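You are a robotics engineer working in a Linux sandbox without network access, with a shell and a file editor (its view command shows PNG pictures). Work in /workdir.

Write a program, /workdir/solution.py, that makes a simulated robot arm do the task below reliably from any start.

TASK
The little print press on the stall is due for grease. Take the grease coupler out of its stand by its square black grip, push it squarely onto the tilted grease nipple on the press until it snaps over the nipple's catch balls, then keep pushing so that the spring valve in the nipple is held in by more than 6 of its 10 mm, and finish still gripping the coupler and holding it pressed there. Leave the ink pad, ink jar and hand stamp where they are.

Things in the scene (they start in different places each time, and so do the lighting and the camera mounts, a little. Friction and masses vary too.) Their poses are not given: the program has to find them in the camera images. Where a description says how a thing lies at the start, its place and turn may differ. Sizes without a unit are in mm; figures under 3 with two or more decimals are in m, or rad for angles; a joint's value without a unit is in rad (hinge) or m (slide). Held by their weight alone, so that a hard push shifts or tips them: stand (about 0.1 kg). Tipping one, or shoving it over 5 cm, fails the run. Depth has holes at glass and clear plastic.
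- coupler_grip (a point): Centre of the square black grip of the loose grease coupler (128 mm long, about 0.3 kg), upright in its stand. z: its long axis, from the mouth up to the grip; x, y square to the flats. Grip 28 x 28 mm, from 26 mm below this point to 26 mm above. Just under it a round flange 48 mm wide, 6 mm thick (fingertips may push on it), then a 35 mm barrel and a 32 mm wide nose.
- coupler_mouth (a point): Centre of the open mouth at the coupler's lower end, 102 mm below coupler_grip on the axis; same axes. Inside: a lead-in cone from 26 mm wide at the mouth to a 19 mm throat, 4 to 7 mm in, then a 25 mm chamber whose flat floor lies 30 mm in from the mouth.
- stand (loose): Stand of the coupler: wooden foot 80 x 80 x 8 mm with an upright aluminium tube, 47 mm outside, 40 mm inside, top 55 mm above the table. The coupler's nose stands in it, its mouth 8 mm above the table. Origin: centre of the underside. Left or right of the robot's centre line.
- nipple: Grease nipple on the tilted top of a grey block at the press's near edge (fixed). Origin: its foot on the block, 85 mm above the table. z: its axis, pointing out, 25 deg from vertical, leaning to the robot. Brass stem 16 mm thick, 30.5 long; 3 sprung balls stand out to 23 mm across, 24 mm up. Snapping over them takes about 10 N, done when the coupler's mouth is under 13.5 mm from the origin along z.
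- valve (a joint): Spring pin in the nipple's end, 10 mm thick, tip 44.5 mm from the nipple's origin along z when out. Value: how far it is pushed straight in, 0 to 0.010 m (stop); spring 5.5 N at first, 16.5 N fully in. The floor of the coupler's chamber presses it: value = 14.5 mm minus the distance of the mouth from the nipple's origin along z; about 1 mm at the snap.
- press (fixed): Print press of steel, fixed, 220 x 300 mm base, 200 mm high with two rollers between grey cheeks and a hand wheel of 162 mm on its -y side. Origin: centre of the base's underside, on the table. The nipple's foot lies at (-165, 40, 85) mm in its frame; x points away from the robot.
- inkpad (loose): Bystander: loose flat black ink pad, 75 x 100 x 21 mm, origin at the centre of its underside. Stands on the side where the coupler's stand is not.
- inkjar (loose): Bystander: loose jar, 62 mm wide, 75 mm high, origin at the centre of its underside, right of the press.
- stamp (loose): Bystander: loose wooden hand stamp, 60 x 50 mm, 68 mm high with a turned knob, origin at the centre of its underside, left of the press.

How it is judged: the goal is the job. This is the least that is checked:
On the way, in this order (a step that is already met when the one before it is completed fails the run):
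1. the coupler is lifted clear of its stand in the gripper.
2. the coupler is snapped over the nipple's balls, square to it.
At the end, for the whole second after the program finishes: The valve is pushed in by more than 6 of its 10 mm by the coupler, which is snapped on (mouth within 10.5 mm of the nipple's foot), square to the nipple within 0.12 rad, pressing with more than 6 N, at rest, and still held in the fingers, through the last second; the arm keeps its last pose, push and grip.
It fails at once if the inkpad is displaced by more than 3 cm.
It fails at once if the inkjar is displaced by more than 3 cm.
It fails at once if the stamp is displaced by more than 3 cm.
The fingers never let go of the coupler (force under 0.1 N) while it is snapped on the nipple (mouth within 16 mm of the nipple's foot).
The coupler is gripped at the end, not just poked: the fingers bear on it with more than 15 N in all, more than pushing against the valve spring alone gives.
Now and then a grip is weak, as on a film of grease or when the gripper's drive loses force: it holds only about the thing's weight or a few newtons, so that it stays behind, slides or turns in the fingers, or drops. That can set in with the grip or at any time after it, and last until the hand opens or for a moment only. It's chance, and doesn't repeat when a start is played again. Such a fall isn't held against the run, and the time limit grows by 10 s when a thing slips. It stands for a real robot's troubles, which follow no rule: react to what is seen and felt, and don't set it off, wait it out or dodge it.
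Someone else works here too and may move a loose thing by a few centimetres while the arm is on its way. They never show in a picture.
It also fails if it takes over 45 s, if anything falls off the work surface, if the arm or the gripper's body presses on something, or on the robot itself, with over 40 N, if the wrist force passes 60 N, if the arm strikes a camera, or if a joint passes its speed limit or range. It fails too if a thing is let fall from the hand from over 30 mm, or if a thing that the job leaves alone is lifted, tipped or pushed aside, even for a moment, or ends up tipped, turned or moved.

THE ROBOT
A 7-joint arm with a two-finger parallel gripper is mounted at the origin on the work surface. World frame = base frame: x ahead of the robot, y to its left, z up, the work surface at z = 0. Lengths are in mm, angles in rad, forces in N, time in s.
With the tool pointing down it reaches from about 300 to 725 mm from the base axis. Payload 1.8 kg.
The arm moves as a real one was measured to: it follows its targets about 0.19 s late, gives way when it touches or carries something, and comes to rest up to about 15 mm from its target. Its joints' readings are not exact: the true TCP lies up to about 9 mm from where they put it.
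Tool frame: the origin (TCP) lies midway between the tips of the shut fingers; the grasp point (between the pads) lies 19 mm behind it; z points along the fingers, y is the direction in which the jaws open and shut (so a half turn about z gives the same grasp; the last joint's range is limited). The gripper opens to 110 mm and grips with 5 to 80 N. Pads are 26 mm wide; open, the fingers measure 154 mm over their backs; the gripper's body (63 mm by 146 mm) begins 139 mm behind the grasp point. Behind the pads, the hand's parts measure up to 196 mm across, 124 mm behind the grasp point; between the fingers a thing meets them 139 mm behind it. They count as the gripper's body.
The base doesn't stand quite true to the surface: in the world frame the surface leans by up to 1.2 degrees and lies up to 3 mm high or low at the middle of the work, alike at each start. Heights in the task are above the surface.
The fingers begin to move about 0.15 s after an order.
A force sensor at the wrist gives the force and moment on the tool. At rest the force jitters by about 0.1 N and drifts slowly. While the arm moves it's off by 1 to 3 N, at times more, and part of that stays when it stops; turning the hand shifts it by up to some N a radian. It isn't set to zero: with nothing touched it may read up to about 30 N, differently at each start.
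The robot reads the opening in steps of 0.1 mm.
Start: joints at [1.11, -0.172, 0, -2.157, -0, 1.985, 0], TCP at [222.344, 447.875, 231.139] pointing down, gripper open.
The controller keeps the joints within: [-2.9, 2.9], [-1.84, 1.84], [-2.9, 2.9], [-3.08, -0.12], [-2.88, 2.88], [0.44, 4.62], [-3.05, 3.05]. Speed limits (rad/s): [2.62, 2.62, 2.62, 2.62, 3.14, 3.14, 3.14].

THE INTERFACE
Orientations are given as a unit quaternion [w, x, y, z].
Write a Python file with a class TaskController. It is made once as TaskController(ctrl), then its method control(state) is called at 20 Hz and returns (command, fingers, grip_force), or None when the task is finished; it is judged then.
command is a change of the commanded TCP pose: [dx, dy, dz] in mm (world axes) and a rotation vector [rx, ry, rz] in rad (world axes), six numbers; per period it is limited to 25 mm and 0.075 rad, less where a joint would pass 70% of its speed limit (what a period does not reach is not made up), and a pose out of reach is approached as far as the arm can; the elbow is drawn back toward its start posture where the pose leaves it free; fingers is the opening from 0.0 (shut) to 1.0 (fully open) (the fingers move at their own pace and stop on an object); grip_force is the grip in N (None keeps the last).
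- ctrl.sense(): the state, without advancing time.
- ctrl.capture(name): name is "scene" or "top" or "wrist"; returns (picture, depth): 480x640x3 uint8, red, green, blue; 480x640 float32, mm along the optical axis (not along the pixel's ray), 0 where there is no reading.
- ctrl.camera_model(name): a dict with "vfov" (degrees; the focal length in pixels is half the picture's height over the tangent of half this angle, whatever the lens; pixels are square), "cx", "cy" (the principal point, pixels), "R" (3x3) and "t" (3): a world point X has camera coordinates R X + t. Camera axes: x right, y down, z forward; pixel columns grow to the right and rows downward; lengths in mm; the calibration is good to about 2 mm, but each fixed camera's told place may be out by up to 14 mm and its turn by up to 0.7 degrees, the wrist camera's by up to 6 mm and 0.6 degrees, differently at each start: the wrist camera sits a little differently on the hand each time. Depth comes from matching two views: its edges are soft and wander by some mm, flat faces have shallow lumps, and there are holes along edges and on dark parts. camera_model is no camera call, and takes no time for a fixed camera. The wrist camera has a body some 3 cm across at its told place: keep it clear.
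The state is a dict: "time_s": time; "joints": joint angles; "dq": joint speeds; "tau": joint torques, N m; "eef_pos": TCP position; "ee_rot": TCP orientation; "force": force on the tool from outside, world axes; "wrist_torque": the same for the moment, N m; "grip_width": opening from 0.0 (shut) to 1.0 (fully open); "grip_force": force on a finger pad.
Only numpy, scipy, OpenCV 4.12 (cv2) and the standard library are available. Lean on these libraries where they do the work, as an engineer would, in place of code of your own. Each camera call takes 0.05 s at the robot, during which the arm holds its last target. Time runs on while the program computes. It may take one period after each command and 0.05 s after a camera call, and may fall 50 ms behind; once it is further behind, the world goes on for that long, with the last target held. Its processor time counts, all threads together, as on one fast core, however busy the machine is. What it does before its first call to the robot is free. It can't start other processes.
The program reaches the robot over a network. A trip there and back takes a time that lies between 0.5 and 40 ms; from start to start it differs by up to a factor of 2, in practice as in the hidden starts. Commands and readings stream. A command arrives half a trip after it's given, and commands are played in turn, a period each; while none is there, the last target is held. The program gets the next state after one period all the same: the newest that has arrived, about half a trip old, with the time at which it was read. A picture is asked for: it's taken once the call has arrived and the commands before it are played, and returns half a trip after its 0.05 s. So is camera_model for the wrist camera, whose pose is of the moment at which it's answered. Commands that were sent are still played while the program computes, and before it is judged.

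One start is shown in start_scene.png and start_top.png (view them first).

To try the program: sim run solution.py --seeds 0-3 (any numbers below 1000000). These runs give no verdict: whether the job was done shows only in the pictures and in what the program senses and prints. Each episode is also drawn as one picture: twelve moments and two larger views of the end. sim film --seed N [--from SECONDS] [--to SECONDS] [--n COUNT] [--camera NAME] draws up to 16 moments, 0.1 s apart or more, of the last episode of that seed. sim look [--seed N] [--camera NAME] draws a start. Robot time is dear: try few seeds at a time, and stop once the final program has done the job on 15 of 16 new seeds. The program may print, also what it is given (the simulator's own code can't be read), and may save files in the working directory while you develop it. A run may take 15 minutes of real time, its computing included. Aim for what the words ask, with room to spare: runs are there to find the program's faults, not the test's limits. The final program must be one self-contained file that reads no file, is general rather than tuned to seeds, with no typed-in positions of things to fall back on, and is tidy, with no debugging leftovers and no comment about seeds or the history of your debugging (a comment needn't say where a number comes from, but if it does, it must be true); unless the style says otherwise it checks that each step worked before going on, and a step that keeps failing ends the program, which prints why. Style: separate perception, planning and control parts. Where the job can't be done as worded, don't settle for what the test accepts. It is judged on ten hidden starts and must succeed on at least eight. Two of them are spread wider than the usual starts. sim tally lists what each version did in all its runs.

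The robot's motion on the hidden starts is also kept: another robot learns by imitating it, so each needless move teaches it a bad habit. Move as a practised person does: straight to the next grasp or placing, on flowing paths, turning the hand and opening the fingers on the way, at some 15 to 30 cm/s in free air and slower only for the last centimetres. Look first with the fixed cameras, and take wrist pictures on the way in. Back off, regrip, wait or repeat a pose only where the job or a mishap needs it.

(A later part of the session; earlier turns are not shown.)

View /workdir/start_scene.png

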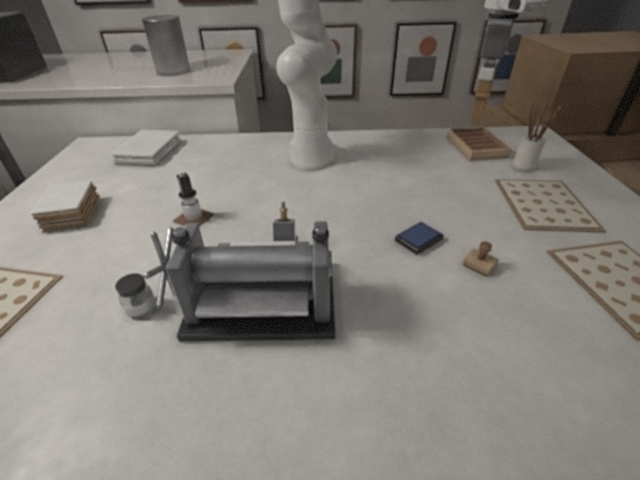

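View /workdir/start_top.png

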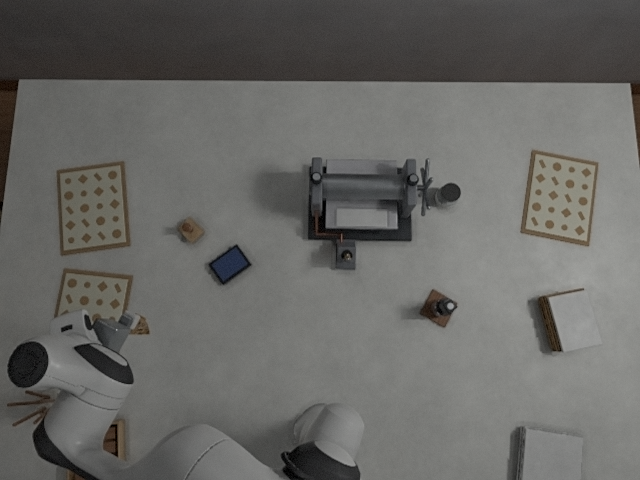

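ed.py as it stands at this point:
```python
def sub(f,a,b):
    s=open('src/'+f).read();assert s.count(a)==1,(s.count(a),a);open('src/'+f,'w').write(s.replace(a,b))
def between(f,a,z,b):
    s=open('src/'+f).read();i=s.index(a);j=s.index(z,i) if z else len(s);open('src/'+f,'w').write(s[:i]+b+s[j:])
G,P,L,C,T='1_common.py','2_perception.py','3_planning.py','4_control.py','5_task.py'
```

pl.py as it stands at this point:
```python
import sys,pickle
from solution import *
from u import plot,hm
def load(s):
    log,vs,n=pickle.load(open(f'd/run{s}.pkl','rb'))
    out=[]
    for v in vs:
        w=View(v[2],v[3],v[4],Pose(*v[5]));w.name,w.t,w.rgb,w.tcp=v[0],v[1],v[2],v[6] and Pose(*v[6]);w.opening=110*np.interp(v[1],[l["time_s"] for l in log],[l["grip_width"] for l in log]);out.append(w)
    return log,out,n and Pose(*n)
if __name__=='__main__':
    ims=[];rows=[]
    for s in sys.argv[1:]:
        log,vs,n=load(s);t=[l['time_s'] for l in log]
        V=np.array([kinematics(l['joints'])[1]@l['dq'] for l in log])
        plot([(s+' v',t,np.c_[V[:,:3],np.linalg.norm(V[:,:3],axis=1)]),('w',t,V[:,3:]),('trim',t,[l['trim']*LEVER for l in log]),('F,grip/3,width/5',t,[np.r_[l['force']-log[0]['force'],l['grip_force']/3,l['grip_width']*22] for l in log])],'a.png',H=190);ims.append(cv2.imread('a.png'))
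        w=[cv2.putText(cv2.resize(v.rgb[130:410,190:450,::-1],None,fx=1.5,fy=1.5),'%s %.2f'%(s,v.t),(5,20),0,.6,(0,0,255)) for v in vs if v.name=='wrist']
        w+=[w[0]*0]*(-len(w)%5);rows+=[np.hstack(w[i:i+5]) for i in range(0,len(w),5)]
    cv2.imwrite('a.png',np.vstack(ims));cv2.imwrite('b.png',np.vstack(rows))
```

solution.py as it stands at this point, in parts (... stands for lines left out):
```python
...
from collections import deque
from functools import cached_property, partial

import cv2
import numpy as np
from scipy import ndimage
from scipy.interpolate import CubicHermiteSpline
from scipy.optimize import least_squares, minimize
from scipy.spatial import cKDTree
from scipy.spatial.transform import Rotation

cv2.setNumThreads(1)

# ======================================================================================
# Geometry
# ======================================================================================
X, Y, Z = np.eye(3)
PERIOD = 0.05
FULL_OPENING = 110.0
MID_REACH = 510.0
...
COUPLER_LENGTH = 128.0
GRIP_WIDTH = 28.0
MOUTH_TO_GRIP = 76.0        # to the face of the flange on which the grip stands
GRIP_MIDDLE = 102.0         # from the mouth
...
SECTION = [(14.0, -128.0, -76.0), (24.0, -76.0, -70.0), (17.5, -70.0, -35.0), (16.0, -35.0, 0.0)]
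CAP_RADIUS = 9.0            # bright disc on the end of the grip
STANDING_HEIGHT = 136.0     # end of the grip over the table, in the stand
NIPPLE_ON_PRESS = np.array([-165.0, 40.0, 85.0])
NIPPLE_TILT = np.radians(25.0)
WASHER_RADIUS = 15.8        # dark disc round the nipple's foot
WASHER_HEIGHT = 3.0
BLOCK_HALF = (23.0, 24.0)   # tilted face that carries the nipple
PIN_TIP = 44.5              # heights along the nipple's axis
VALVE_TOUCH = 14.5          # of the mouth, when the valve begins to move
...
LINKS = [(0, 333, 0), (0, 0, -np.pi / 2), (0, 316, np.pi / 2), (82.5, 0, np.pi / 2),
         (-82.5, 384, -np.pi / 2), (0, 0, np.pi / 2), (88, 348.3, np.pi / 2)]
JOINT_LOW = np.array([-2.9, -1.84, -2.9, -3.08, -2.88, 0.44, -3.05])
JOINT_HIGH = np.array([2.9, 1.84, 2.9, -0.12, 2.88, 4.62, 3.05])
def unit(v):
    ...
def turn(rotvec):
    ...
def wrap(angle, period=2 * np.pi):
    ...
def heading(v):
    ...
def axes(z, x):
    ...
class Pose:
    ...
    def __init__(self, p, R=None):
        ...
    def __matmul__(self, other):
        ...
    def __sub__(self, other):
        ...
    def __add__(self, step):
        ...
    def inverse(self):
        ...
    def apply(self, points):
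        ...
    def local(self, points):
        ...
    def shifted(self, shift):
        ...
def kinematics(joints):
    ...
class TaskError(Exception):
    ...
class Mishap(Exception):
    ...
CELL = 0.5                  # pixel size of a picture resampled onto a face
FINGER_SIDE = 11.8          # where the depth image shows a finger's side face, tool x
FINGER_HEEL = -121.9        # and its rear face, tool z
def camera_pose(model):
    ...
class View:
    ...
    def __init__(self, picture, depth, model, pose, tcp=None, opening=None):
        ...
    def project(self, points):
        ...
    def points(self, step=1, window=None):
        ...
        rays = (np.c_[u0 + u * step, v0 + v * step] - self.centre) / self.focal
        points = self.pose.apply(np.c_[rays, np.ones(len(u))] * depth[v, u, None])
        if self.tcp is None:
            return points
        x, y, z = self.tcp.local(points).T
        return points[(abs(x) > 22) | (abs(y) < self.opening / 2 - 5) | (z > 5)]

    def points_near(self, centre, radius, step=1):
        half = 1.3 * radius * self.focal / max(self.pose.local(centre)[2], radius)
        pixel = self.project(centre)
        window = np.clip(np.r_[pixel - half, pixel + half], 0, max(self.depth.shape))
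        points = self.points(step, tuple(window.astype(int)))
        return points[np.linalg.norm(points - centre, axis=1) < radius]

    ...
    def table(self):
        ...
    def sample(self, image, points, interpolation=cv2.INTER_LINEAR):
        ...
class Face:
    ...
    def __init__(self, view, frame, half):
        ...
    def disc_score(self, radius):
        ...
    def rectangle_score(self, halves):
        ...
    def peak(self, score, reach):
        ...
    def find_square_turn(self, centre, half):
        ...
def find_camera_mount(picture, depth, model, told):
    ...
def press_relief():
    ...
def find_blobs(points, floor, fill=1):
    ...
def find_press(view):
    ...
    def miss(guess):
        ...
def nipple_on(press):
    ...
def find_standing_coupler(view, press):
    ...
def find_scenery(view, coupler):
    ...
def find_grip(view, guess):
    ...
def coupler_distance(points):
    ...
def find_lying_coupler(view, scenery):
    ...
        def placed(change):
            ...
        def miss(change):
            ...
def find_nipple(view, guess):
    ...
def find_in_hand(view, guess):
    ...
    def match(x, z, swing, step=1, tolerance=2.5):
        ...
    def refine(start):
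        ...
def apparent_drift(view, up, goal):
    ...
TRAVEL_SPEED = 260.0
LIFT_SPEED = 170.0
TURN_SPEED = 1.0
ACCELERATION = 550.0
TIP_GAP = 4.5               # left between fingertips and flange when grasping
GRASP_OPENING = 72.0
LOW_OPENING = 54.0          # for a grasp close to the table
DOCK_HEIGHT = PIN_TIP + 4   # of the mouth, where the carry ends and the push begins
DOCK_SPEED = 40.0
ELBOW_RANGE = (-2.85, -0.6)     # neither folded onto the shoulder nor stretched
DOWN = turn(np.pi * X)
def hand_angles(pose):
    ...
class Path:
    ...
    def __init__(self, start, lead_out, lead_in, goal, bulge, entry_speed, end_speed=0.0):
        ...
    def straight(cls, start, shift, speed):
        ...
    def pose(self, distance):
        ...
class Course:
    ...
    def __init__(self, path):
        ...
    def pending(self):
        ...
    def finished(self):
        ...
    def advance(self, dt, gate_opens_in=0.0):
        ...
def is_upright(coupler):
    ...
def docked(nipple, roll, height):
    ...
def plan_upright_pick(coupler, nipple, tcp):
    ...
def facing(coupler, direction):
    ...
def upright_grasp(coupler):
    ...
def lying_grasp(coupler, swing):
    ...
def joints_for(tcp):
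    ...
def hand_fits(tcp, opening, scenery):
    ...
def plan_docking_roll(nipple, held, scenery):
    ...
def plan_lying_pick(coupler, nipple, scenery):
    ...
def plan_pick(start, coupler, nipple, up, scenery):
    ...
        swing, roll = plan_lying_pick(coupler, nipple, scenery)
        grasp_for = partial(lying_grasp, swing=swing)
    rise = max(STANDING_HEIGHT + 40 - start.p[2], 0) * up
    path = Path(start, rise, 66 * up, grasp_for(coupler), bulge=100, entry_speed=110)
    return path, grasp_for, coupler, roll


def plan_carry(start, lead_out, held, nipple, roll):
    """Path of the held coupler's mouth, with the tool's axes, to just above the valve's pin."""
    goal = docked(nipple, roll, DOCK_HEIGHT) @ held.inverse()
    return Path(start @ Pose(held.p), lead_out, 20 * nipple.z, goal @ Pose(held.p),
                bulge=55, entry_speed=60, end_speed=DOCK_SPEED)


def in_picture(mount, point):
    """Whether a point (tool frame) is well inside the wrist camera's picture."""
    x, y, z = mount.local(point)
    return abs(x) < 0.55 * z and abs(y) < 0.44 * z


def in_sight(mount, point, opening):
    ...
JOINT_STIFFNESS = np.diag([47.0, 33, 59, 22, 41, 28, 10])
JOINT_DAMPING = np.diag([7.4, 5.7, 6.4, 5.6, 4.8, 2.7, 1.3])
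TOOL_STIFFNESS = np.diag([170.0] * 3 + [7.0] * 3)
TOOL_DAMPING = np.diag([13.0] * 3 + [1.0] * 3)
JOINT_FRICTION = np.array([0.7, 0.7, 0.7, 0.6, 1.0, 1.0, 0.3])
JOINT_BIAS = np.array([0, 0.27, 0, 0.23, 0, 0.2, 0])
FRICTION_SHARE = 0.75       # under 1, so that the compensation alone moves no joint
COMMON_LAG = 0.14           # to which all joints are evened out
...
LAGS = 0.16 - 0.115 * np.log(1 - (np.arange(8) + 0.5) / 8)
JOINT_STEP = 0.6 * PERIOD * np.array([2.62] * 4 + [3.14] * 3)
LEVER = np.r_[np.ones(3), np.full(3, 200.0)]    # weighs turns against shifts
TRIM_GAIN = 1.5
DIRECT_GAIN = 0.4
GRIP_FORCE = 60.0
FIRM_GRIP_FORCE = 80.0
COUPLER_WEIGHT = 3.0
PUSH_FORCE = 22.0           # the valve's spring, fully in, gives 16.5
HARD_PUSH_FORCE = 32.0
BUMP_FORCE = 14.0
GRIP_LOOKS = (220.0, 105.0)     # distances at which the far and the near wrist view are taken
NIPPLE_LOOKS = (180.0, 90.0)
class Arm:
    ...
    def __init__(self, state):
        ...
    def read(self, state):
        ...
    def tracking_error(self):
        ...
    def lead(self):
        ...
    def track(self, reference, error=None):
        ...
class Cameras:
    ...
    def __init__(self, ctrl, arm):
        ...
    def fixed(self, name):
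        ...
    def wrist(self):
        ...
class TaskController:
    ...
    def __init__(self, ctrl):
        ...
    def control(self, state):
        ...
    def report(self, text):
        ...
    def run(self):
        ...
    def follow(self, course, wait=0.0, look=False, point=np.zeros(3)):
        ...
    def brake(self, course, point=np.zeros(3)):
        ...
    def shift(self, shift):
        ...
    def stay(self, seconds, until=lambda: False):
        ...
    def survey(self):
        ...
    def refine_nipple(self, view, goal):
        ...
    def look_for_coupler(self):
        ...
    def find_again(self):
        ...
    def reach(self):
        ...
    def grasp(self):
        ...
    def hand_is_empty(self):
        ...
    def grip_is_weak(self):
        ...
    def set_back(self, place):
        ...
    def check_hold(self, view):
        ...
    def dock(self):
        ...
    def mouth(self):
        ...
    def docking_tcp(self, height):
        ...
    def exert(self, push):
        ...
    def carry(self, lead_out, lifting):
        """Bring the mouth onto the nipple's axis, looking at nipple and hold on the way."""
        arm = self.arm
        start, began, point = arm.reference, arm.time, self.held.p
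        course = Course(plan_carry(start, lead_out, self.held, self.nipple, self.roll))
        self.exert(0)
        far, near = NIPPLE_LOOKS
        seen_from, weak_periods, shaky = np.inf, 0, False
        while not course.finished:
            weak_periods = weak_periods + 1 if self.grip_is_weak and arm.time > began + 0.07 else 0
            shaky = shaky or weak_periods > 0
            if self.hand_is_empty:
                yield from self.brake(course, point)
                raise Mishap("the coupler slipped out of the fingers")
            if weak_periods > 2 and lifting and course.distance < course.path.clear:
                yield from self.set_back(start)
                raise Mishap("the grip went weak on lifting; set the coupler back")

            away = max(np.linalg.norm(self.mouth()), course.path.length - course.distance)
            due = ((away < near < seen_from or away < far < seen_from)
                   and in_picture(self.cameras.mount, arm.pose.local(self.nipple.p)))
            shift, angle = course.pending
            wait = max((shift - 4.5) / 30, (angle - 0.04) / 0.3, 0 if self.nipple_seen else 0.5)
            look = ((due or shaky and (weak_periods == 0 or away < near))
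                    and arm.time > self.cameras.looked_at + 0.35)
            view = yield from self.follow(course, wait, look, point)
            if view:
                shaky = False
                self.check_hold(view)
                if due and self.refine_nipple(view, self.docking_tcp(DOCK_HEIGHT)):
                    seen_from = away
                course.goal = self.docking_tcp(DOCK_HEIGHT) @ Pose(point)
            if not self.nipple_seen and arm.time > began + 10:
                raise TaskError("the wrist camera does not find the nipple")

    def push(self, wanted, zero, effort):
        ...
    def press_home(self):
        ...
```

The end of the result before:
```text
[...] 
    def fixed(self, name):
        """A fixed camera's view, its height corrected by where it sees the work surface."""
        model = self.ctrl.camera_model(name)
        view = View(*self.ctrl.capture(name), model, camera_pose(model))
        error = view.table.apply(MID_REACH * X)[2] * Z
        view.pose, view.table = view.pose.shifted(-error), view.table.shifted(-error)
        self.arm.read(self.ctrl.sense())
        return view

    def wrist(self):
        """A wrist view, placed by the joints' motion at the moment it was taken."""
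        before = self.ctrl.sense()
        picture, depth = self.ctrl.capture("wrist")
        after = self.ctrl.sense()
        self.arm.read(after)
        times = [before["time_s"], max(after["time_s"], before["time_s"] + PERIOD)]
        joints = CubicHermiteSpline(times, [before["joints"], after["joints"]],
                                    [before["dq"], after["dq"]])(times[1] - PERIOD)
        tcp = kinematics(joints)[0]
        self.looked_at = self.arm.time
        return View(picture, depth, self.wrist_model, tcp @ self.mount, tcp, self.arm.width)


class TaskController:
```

```bash
cd /workdir; python3 - <<'E'
from ed import *
between(L,"def plan_carry","def in_picture",'''def plan_carry(start, lead_out, held, nipple, roll, scenery):
    """Path of the held coupler's mouth, with the tool's axes, to just above the valve's pin.

    It leads out further only if it would otherwise pass close to a part of the scenery.
    """
    first = start @ Pose(held.p)
    last = docked(nipple, roll, DOCK_HEIGHT) @ held.inverse() @ Pose(held.p)
    ends = np.array([first.p, nipple.p])
    between = scenery[cdist(scenery[:, :2], ends[:, :2]).min(axis=1) > 70]
    for extra in (0, 35, 70, 105):
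        path = Path(first, lead_out + extra * unit(lead_out), 20 * nipple.z, last,
                    bulge=55, entry_speed=60, end_speed=DOCK_SPEED)
        mouth = path.knots[::2, :3]
        close = cdist(between[:, :2], mouth[:, :2]) < 50
        if np.sum(np.any(close & (between[:, 2:] > mouth[:, 2] - 15), axis=1)) < 3:
            break
    return path


''')
sub(G,"from scipy.spatial.transform","from scipy.spatial.distance import cdist\nfrom scipy.spatial.transform")
sub(T,"Course(plan_carry(start, lead_out, self.held, self.nipple, self.roll))","Course(plan_carry(start, lead_out, self.held, self.nipple, self.roll,\n                                   self.scenery))")
sub(P,"def points_near(self, centre, radius, step=1):","def points_near(self, centre, radius):");sub(P,"self.points(step, tuple","self.points(1, tuple")
E
cat src/[1-5]*.py > solution.py; cat > t11.py <<'E'
from pl import *
for s in list(range(4,18))+list(range(30,42)):
    log,vs,n=load(s);v=vs[0];p=find_press(v);c=find_standing_coupler(v,p);sc=find_scenery(v,c);n=nipple_on(p)
    f=lambda c:round(plan_carry(upright_grasp(c),62*Z,Pose(80.5*Z),n,1.5,sc).clear)
    print(s,f(c),f(Pose(p.apply(np.array([-40,-330,8])),c.R)),end=' | ')
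E
python3 t11.py; echo; sim run solution.py --seeds 1000-1015 | sed 's/peaks (.*limit)//' | grep -v printed
```

```text
4 62 62 | 5 62 62 | 6 62 62 | 7 62 62 | 8 62 62 | 9 62 62 | 10 62 62 | 11 62 62 | 12 62 62 | 13 62 62 | 14 62 62 | 15 62 62 | 16 62 62 | 17 62 62 | 30 62 62 | 31 62 62 | 32 62 62 | 33 62 62 | 34 62 62 | 35 62 62 | 36 62 62 | 37 62 62 | 38 62 62 | 39 62 62 | 40 62 62 | 41 62 62 | 
seed 1000: ran (10.26 s)
  : {'wrist_N': 23.63, 'joint_speed': 0.29}
    8.9 s: holding the valve in: mouth 4.7 mm from the nipple's foot, 0.01 rad off square, push 24 N, grip 60 N
seed 1001: ran (10.93 s, 0.07 s of it while the program computed)
  : {'wrist_N': 24.73, 'joint_speed': 0.29}
    9.6 s: holding the valve in: mouth 5.0 mm from the nipple's foot, 0.01 rad off square, push 26 N, grip 60 N
seed 1002: ran (10.15 s, 0.05 s of it while the program computed)
  : {'wrist_N': 24.28, 'joint_speed': 0.29}
    8.8 s: holding the valve in: mouth 4.7 mm from the nipple's foot, 0.00 rad off square, push 26 N, grip 60 N
seed 1003: ran (10.15 s, 0.07 s of it while the program computed)
  : {'wrist_N': 25.5, 'joint_speed': 0.4}
    8.8 s: holding the valve in: mouth 5.3 mm from the nipple's foot, 0.00 rad off square, push 28 N, grip 60 N
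seed 1004: ran (10.29 s, 0.06 s of it while the program computed)
  : {'wrist_N': 25.57, 'joint_speed': 0.3}
    9.0 s: holding the valve in: mouth 5.0 mm from the nipple's foot, 0.00 rad off square, push 27 N, grip 60 N
seed 1005: ran (9.86 s, 0.06 s of it while the program computed)
  : {'wrist_N': 24.54, 'joint_speed': 0.3}
    8.6 s: holding the valve in: mouth 5.2 mm from the nipple's foot, 0.00 rad off square, push 27 N, grip 60 N
seed 1006: ran (10.77 s, 0.07 s of it while the program computed)
  : {'wrist_N': 24.76, 'joint_speed': 0.26}
    9.5 s: holding the valve in: mouth 5.3 mm from the nipple's foot, 0.01 rad off square, push 25 N, grip 60 N
seed 1007: ran (9.84 s, 0.06 s of it while the program computed)
  : {'wrist_N': 22.7, 'joint_speed': 0.3}
    8.5 s: holding the valve in: mouth 3.9 mm from the nipple's foot, 0.00 rad off square, push 25 N, grip 60 N
seed 1008: ran (8.92 s, 0.07 s of it while the program computed)
  : {'wrist_N': 23.16, 'joint_speed': 0.39}
    7.6 s: holding the valve in: mouth 5.6 mm from the nipple's foot, 0.01 rad off square, push 24 N, grip 60 N
seed 1009: ran (10.1 s, 0.09 s of it while the program computed)
  : {'wrist_N': 24.63, 'joint_speed': 0.29}
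    8.8 s: holding the valve in: mouth 4.9 mm from the nipple's foot, 0.01 rad off square, push 27 N, grip 60 N
seed 1010: ran (9.64 s, 0.07 s of it while the program computed)
  : {'wrist_N': 27.91, 'joint_speed': 0.23}
    8.3 s: holding the valve in: mouth 4.1 mm from the nipple's foot, 0.01 rad off square, push 28 N, grip 60 N
seed 1011: ran (10.36 s, 0.05 s of it while the program computed)
  : {'wrist_N': 21.48, 'joint_speed': 0.36}
    9.0 s: holding the valve in: mouth 3.7 mm from the nipple's foot, 0.01 rad off square, push 24 N, grip 60 N
seed 1012: ran (8.66 s)
  : {'wrist_N': 25.07, 'joint_speed': 0.4}
    7.3 s: holding the valve in: mouth 5.8 mm from the nipple's foot, 0.00 rad off square, push 25 N, grip 60 N
seed 1013: ran (10.27 s, 0.07 s of it while the program computed)
  : {'wrist_N': 25.21, 'joint_speed': 0.23}
    9.0 s: holding the valve in: mouth 6.2 mm from the nipple's foot, 0.00 rad off square, push 28 N, grip 60 N
seed 1014: ran (9.32 s, 0.08 s of it while the program computed)
  : {'wrist_N': 27.99, 'joint_speed': 0.21}
    8.0 s: holding the valve in: mouth 5.2 mm from the nipple's foot, 0.01 rad off square, push 31 N, grip 60 N
seed 1015: ran (11.31 s, 0.05 s of it while the program computed)
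  : {'wrist_N': 23.45, 'joint_speed': 0.44}
    10.0 s: holding the valve in: mouth 6.1 mm from the nipple's foot, 0.01 rad off square, push 24 N, grip 60 N
seed 1000 drawn, picture: /workdir/pics/film_72_1000.png
seed 1001 drawn, picture: /workdir/pics/film_72_1001.png
seed 1002 drawn, picture: /workdir/pics/film_72_1002.png
seed 1003 drawn, picture: /workdir/pics/film_72_1003.png
seed 1004 drawn, picture: /workdir/pics/film_72_1004.png
seed 1005 drawn, picture: /workdir/pics/film_72_1005.png
seed 1006 drawn, picture: /workdir/pics/film_72_1006.png
seed 1007 drawn, picture: /workdir/pics/film_72_1007.png
seed 1008 drawn, picture: /workdir/pics/film_72_1008.png
seed 1009 drawn, picture: /workdir/pics/film_72_1009.png
seed 1010 drawn, picture: /workdir/pics/film_72_1010.png
seed 1011 drawn, picture: /workdir/pics/film_72_1011.png
seed 1012 drawn, picture: /workdir/pics/film_72_1012.png
seed 1013 drawn, picture: /workdir/pics/film_72_1013.png
seed 1014 drawn, picture: /workdir/pics/film_72_1014.png
seed 1015 drawn, picture: /workdir/pics/film_72_1015.png
16 run
```

```bash
cd /workdir; python3 - <<'E'
from pl import *
T=[]
for s in range(1000,1016):
    im=cv2.imread(f'pics/film_72_{s}.png');T.append(np.hstack([cv2.resize(im[820:970,230:380],(225,225)),im[:225,:300],im[450:675,900:]]))
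cv2.imwrite('a.png',np.vstack([np.hstack(T[i:i+2]) for i in range(0,16,2)]))
log,vs,n=load(31);v=vs[0];p=find_press(v);c=find_standing_coupler(v,p);sc=find_scenery(v,c);n=nipple_on(p)
print([round(plan_carry(upright_grasp(Pose(p.apply(np.array([x,-270,8])),c.R)),62*Z,Pose(80.5*Z),n,1.5,sc).clear) for x in (-200,-100,-50,0,50)])
E
sim film --seed 1013 --from 8.2 --to 10.25 --n 8 --camera wrist; sim tally | tail -8; grep -n -i -e seed -e 'open(' -e pickle -e 'print(' solution.py; wc -l solution.py
```

View /workdir/a.png

```text
[62, 62, 62, 132, 167]
picture: /workdir/pics/part_0_1013.png
version 11, dev.py: 1 runs, on seeds 52; peak wrist force 23 N, highest fall 6 mm, largest shift of a thing to be left alone 2 mm
version 12, dev.py: 2 runs, on seeds 53-54; peak wrist force 24 N, highest fall 99 mm, largest shift of a thing to be left alone 1 mm
version 13, dev.py: 1 runs, on seeds 55; peak wrist force 23 N, highest fall 0 mm, largest shift of a thing to be left alone 1 mm
version 14, dev.py: 2 runs, on seeds 20-21; peak wrist force 23 N, highest fall 112 mm, largest shift of a thing to be left alone 1 mm
version 15, dev.py: 2 runs, on seeds 56-57; peak wrist force 24 N, highest fall 0 mm, largest shift of a thing to be left alone 5 mm
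version 16, dev.py: 1 runs, on seeds 20; peak wrist force 22 N, highest fall 101 mm, largest shift of a thing to be left alone 0 mm
version 17, dev.py: 2 runs, on seeds 58-59; peak wrist force 24 N, highest fall 0 mm, largest shift of a thing to be left alone 2 mm
version 18, solution.py as it stands: 16 runs, on seeds 1000-1015; peak wrist force 28 N, highest fall 0 mm, largest shift of a thing to be left alone 4 mm
897:        print(f"{self.arm.time:.1f} s: {text}")
1195 solution.py
```

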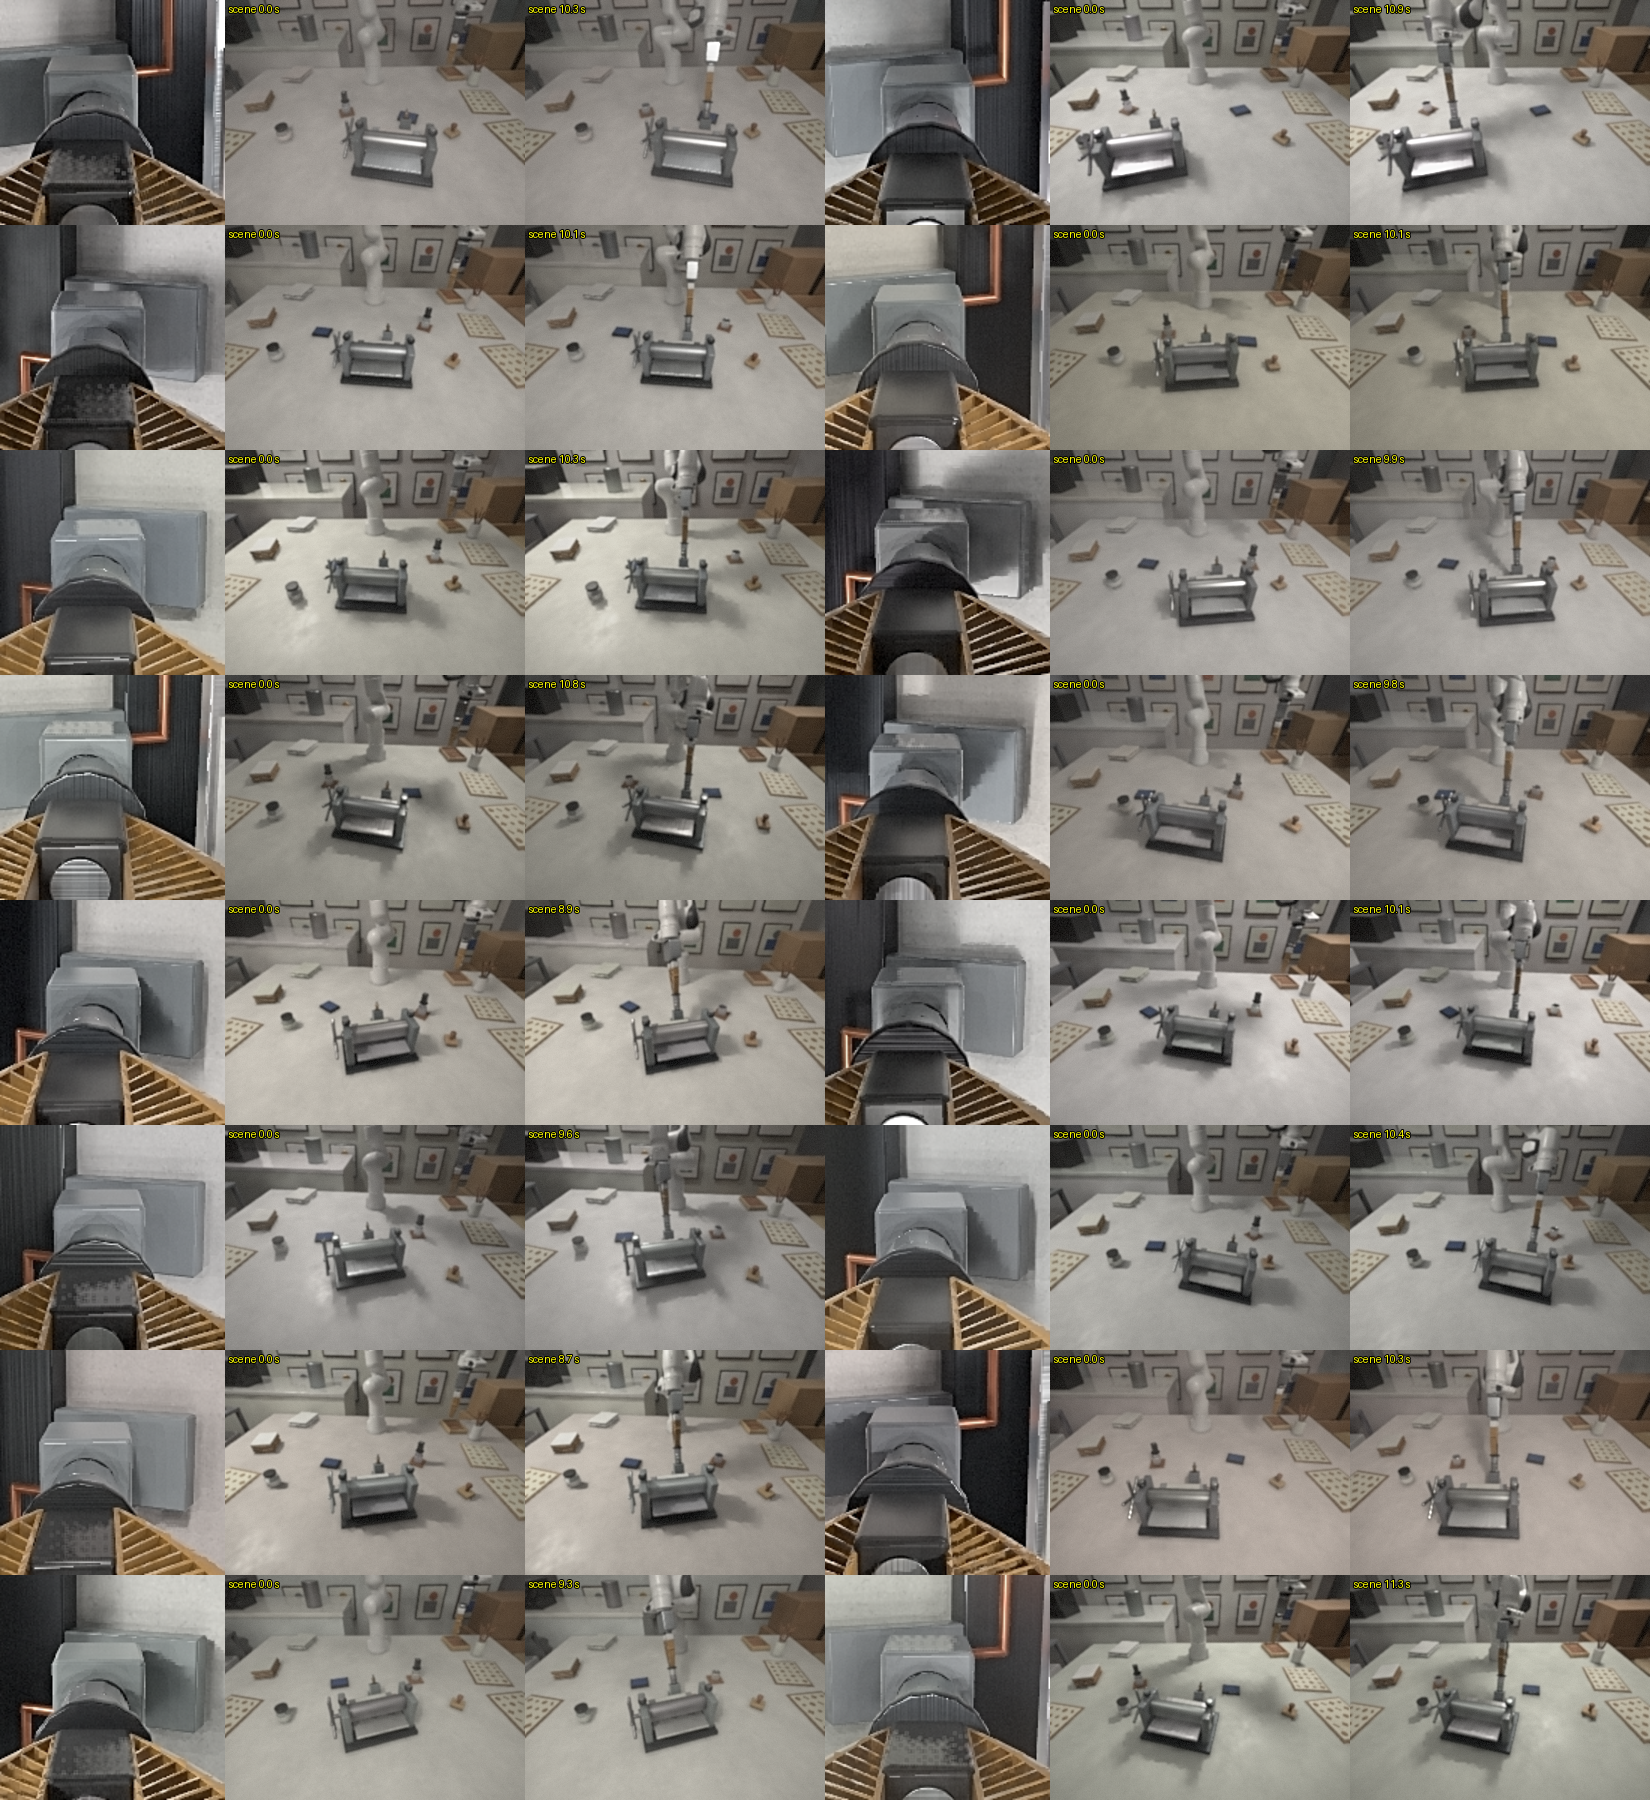

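```bash
cd /workdir; sim tally
```

View /workdir/pics/part_0_1013.png

```text
versions 1-6: 29 runs
version 7, dev.py: 1 runs, on seeds 4; peak wrist force 0 N, highest fall 0 mm, largest shift of a thing to be left alone 0 mm
version 8, dev.py: 1 runs, on seeds 4; peak wrist force 1 N, highest fall 0 mm, largest shift of a thing to be left alone 0 mm
version 9, dev.py: 12 runs, on seeds 30-41; peak wrist force 28 N, highest fall 0 mm, largest shift of a thing to be left alone 6 mm
version 10, dev.py: 2 runs, on seeds 50-51; peak wrist force 26 N, highest fall 0 mm, largest shift of a thing to be left alone 2 mm
version 11, dev.py: 1 runs, on seeds 52; peak wrist force 23 N, highest fall 6 mm, largest shift of a thing to be left alone 2 mm
version 12, dev.py: 2 runs, on seeds 53-54; peak wrist force 24 N, highest fall 99 mm, largest shift of a thing to be left alone 1 mm
version 13, dev.py: 1 runs, on seeds 55; peak wrist force 23 N, highest fall 0 mm, largest shift of a thing to be left alone 1 mm
version 14, dev.py: 2 runs, on seeds 20-21; peak wrist force 23 N, highest fall 112 mm, largest shift of a thing to be left alone 1 mm
version 15, dev.py: 2 runs, on seeds 56-57; peak wrist force 24 N, highest fall 0 mm, largest shift of a thing to be left alone 5 mm
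version 16, dev.py: 1 runs, on seeds 20; peak wrist force 22 N, highest fall 101 mm, largest shift of a thing to be left alone 0 mm
version 17, dev.py: 2 runs, on seeds 58-59; peak wrist force 24 N, highest fall 0 mm, largest shift of a thing to be left alone 2 mm
version 18, solution.py as it stands: 16 runs, on seeds 1000-1015; peak wrist force 28 N, highest fall 0 mm, largest shift of a thing to be left alone 4 mm
```

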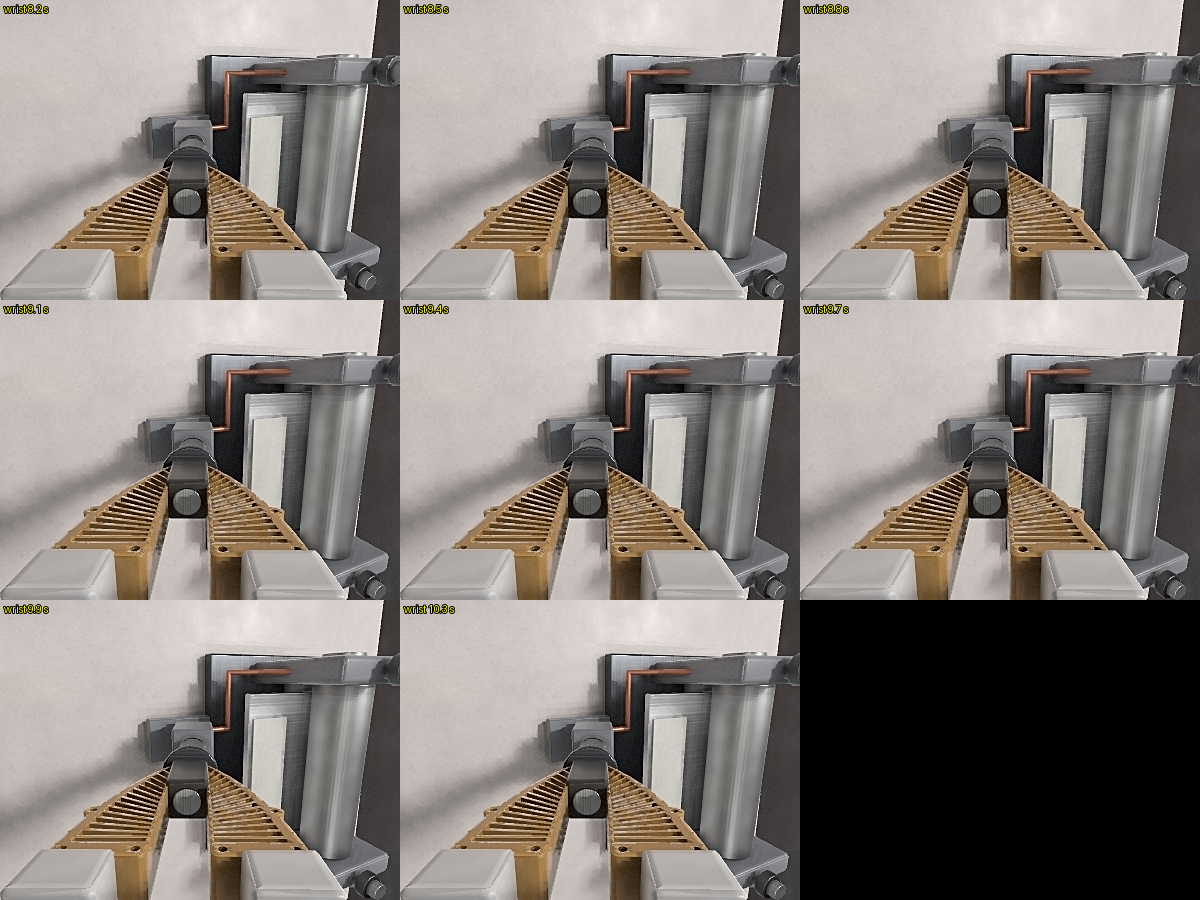

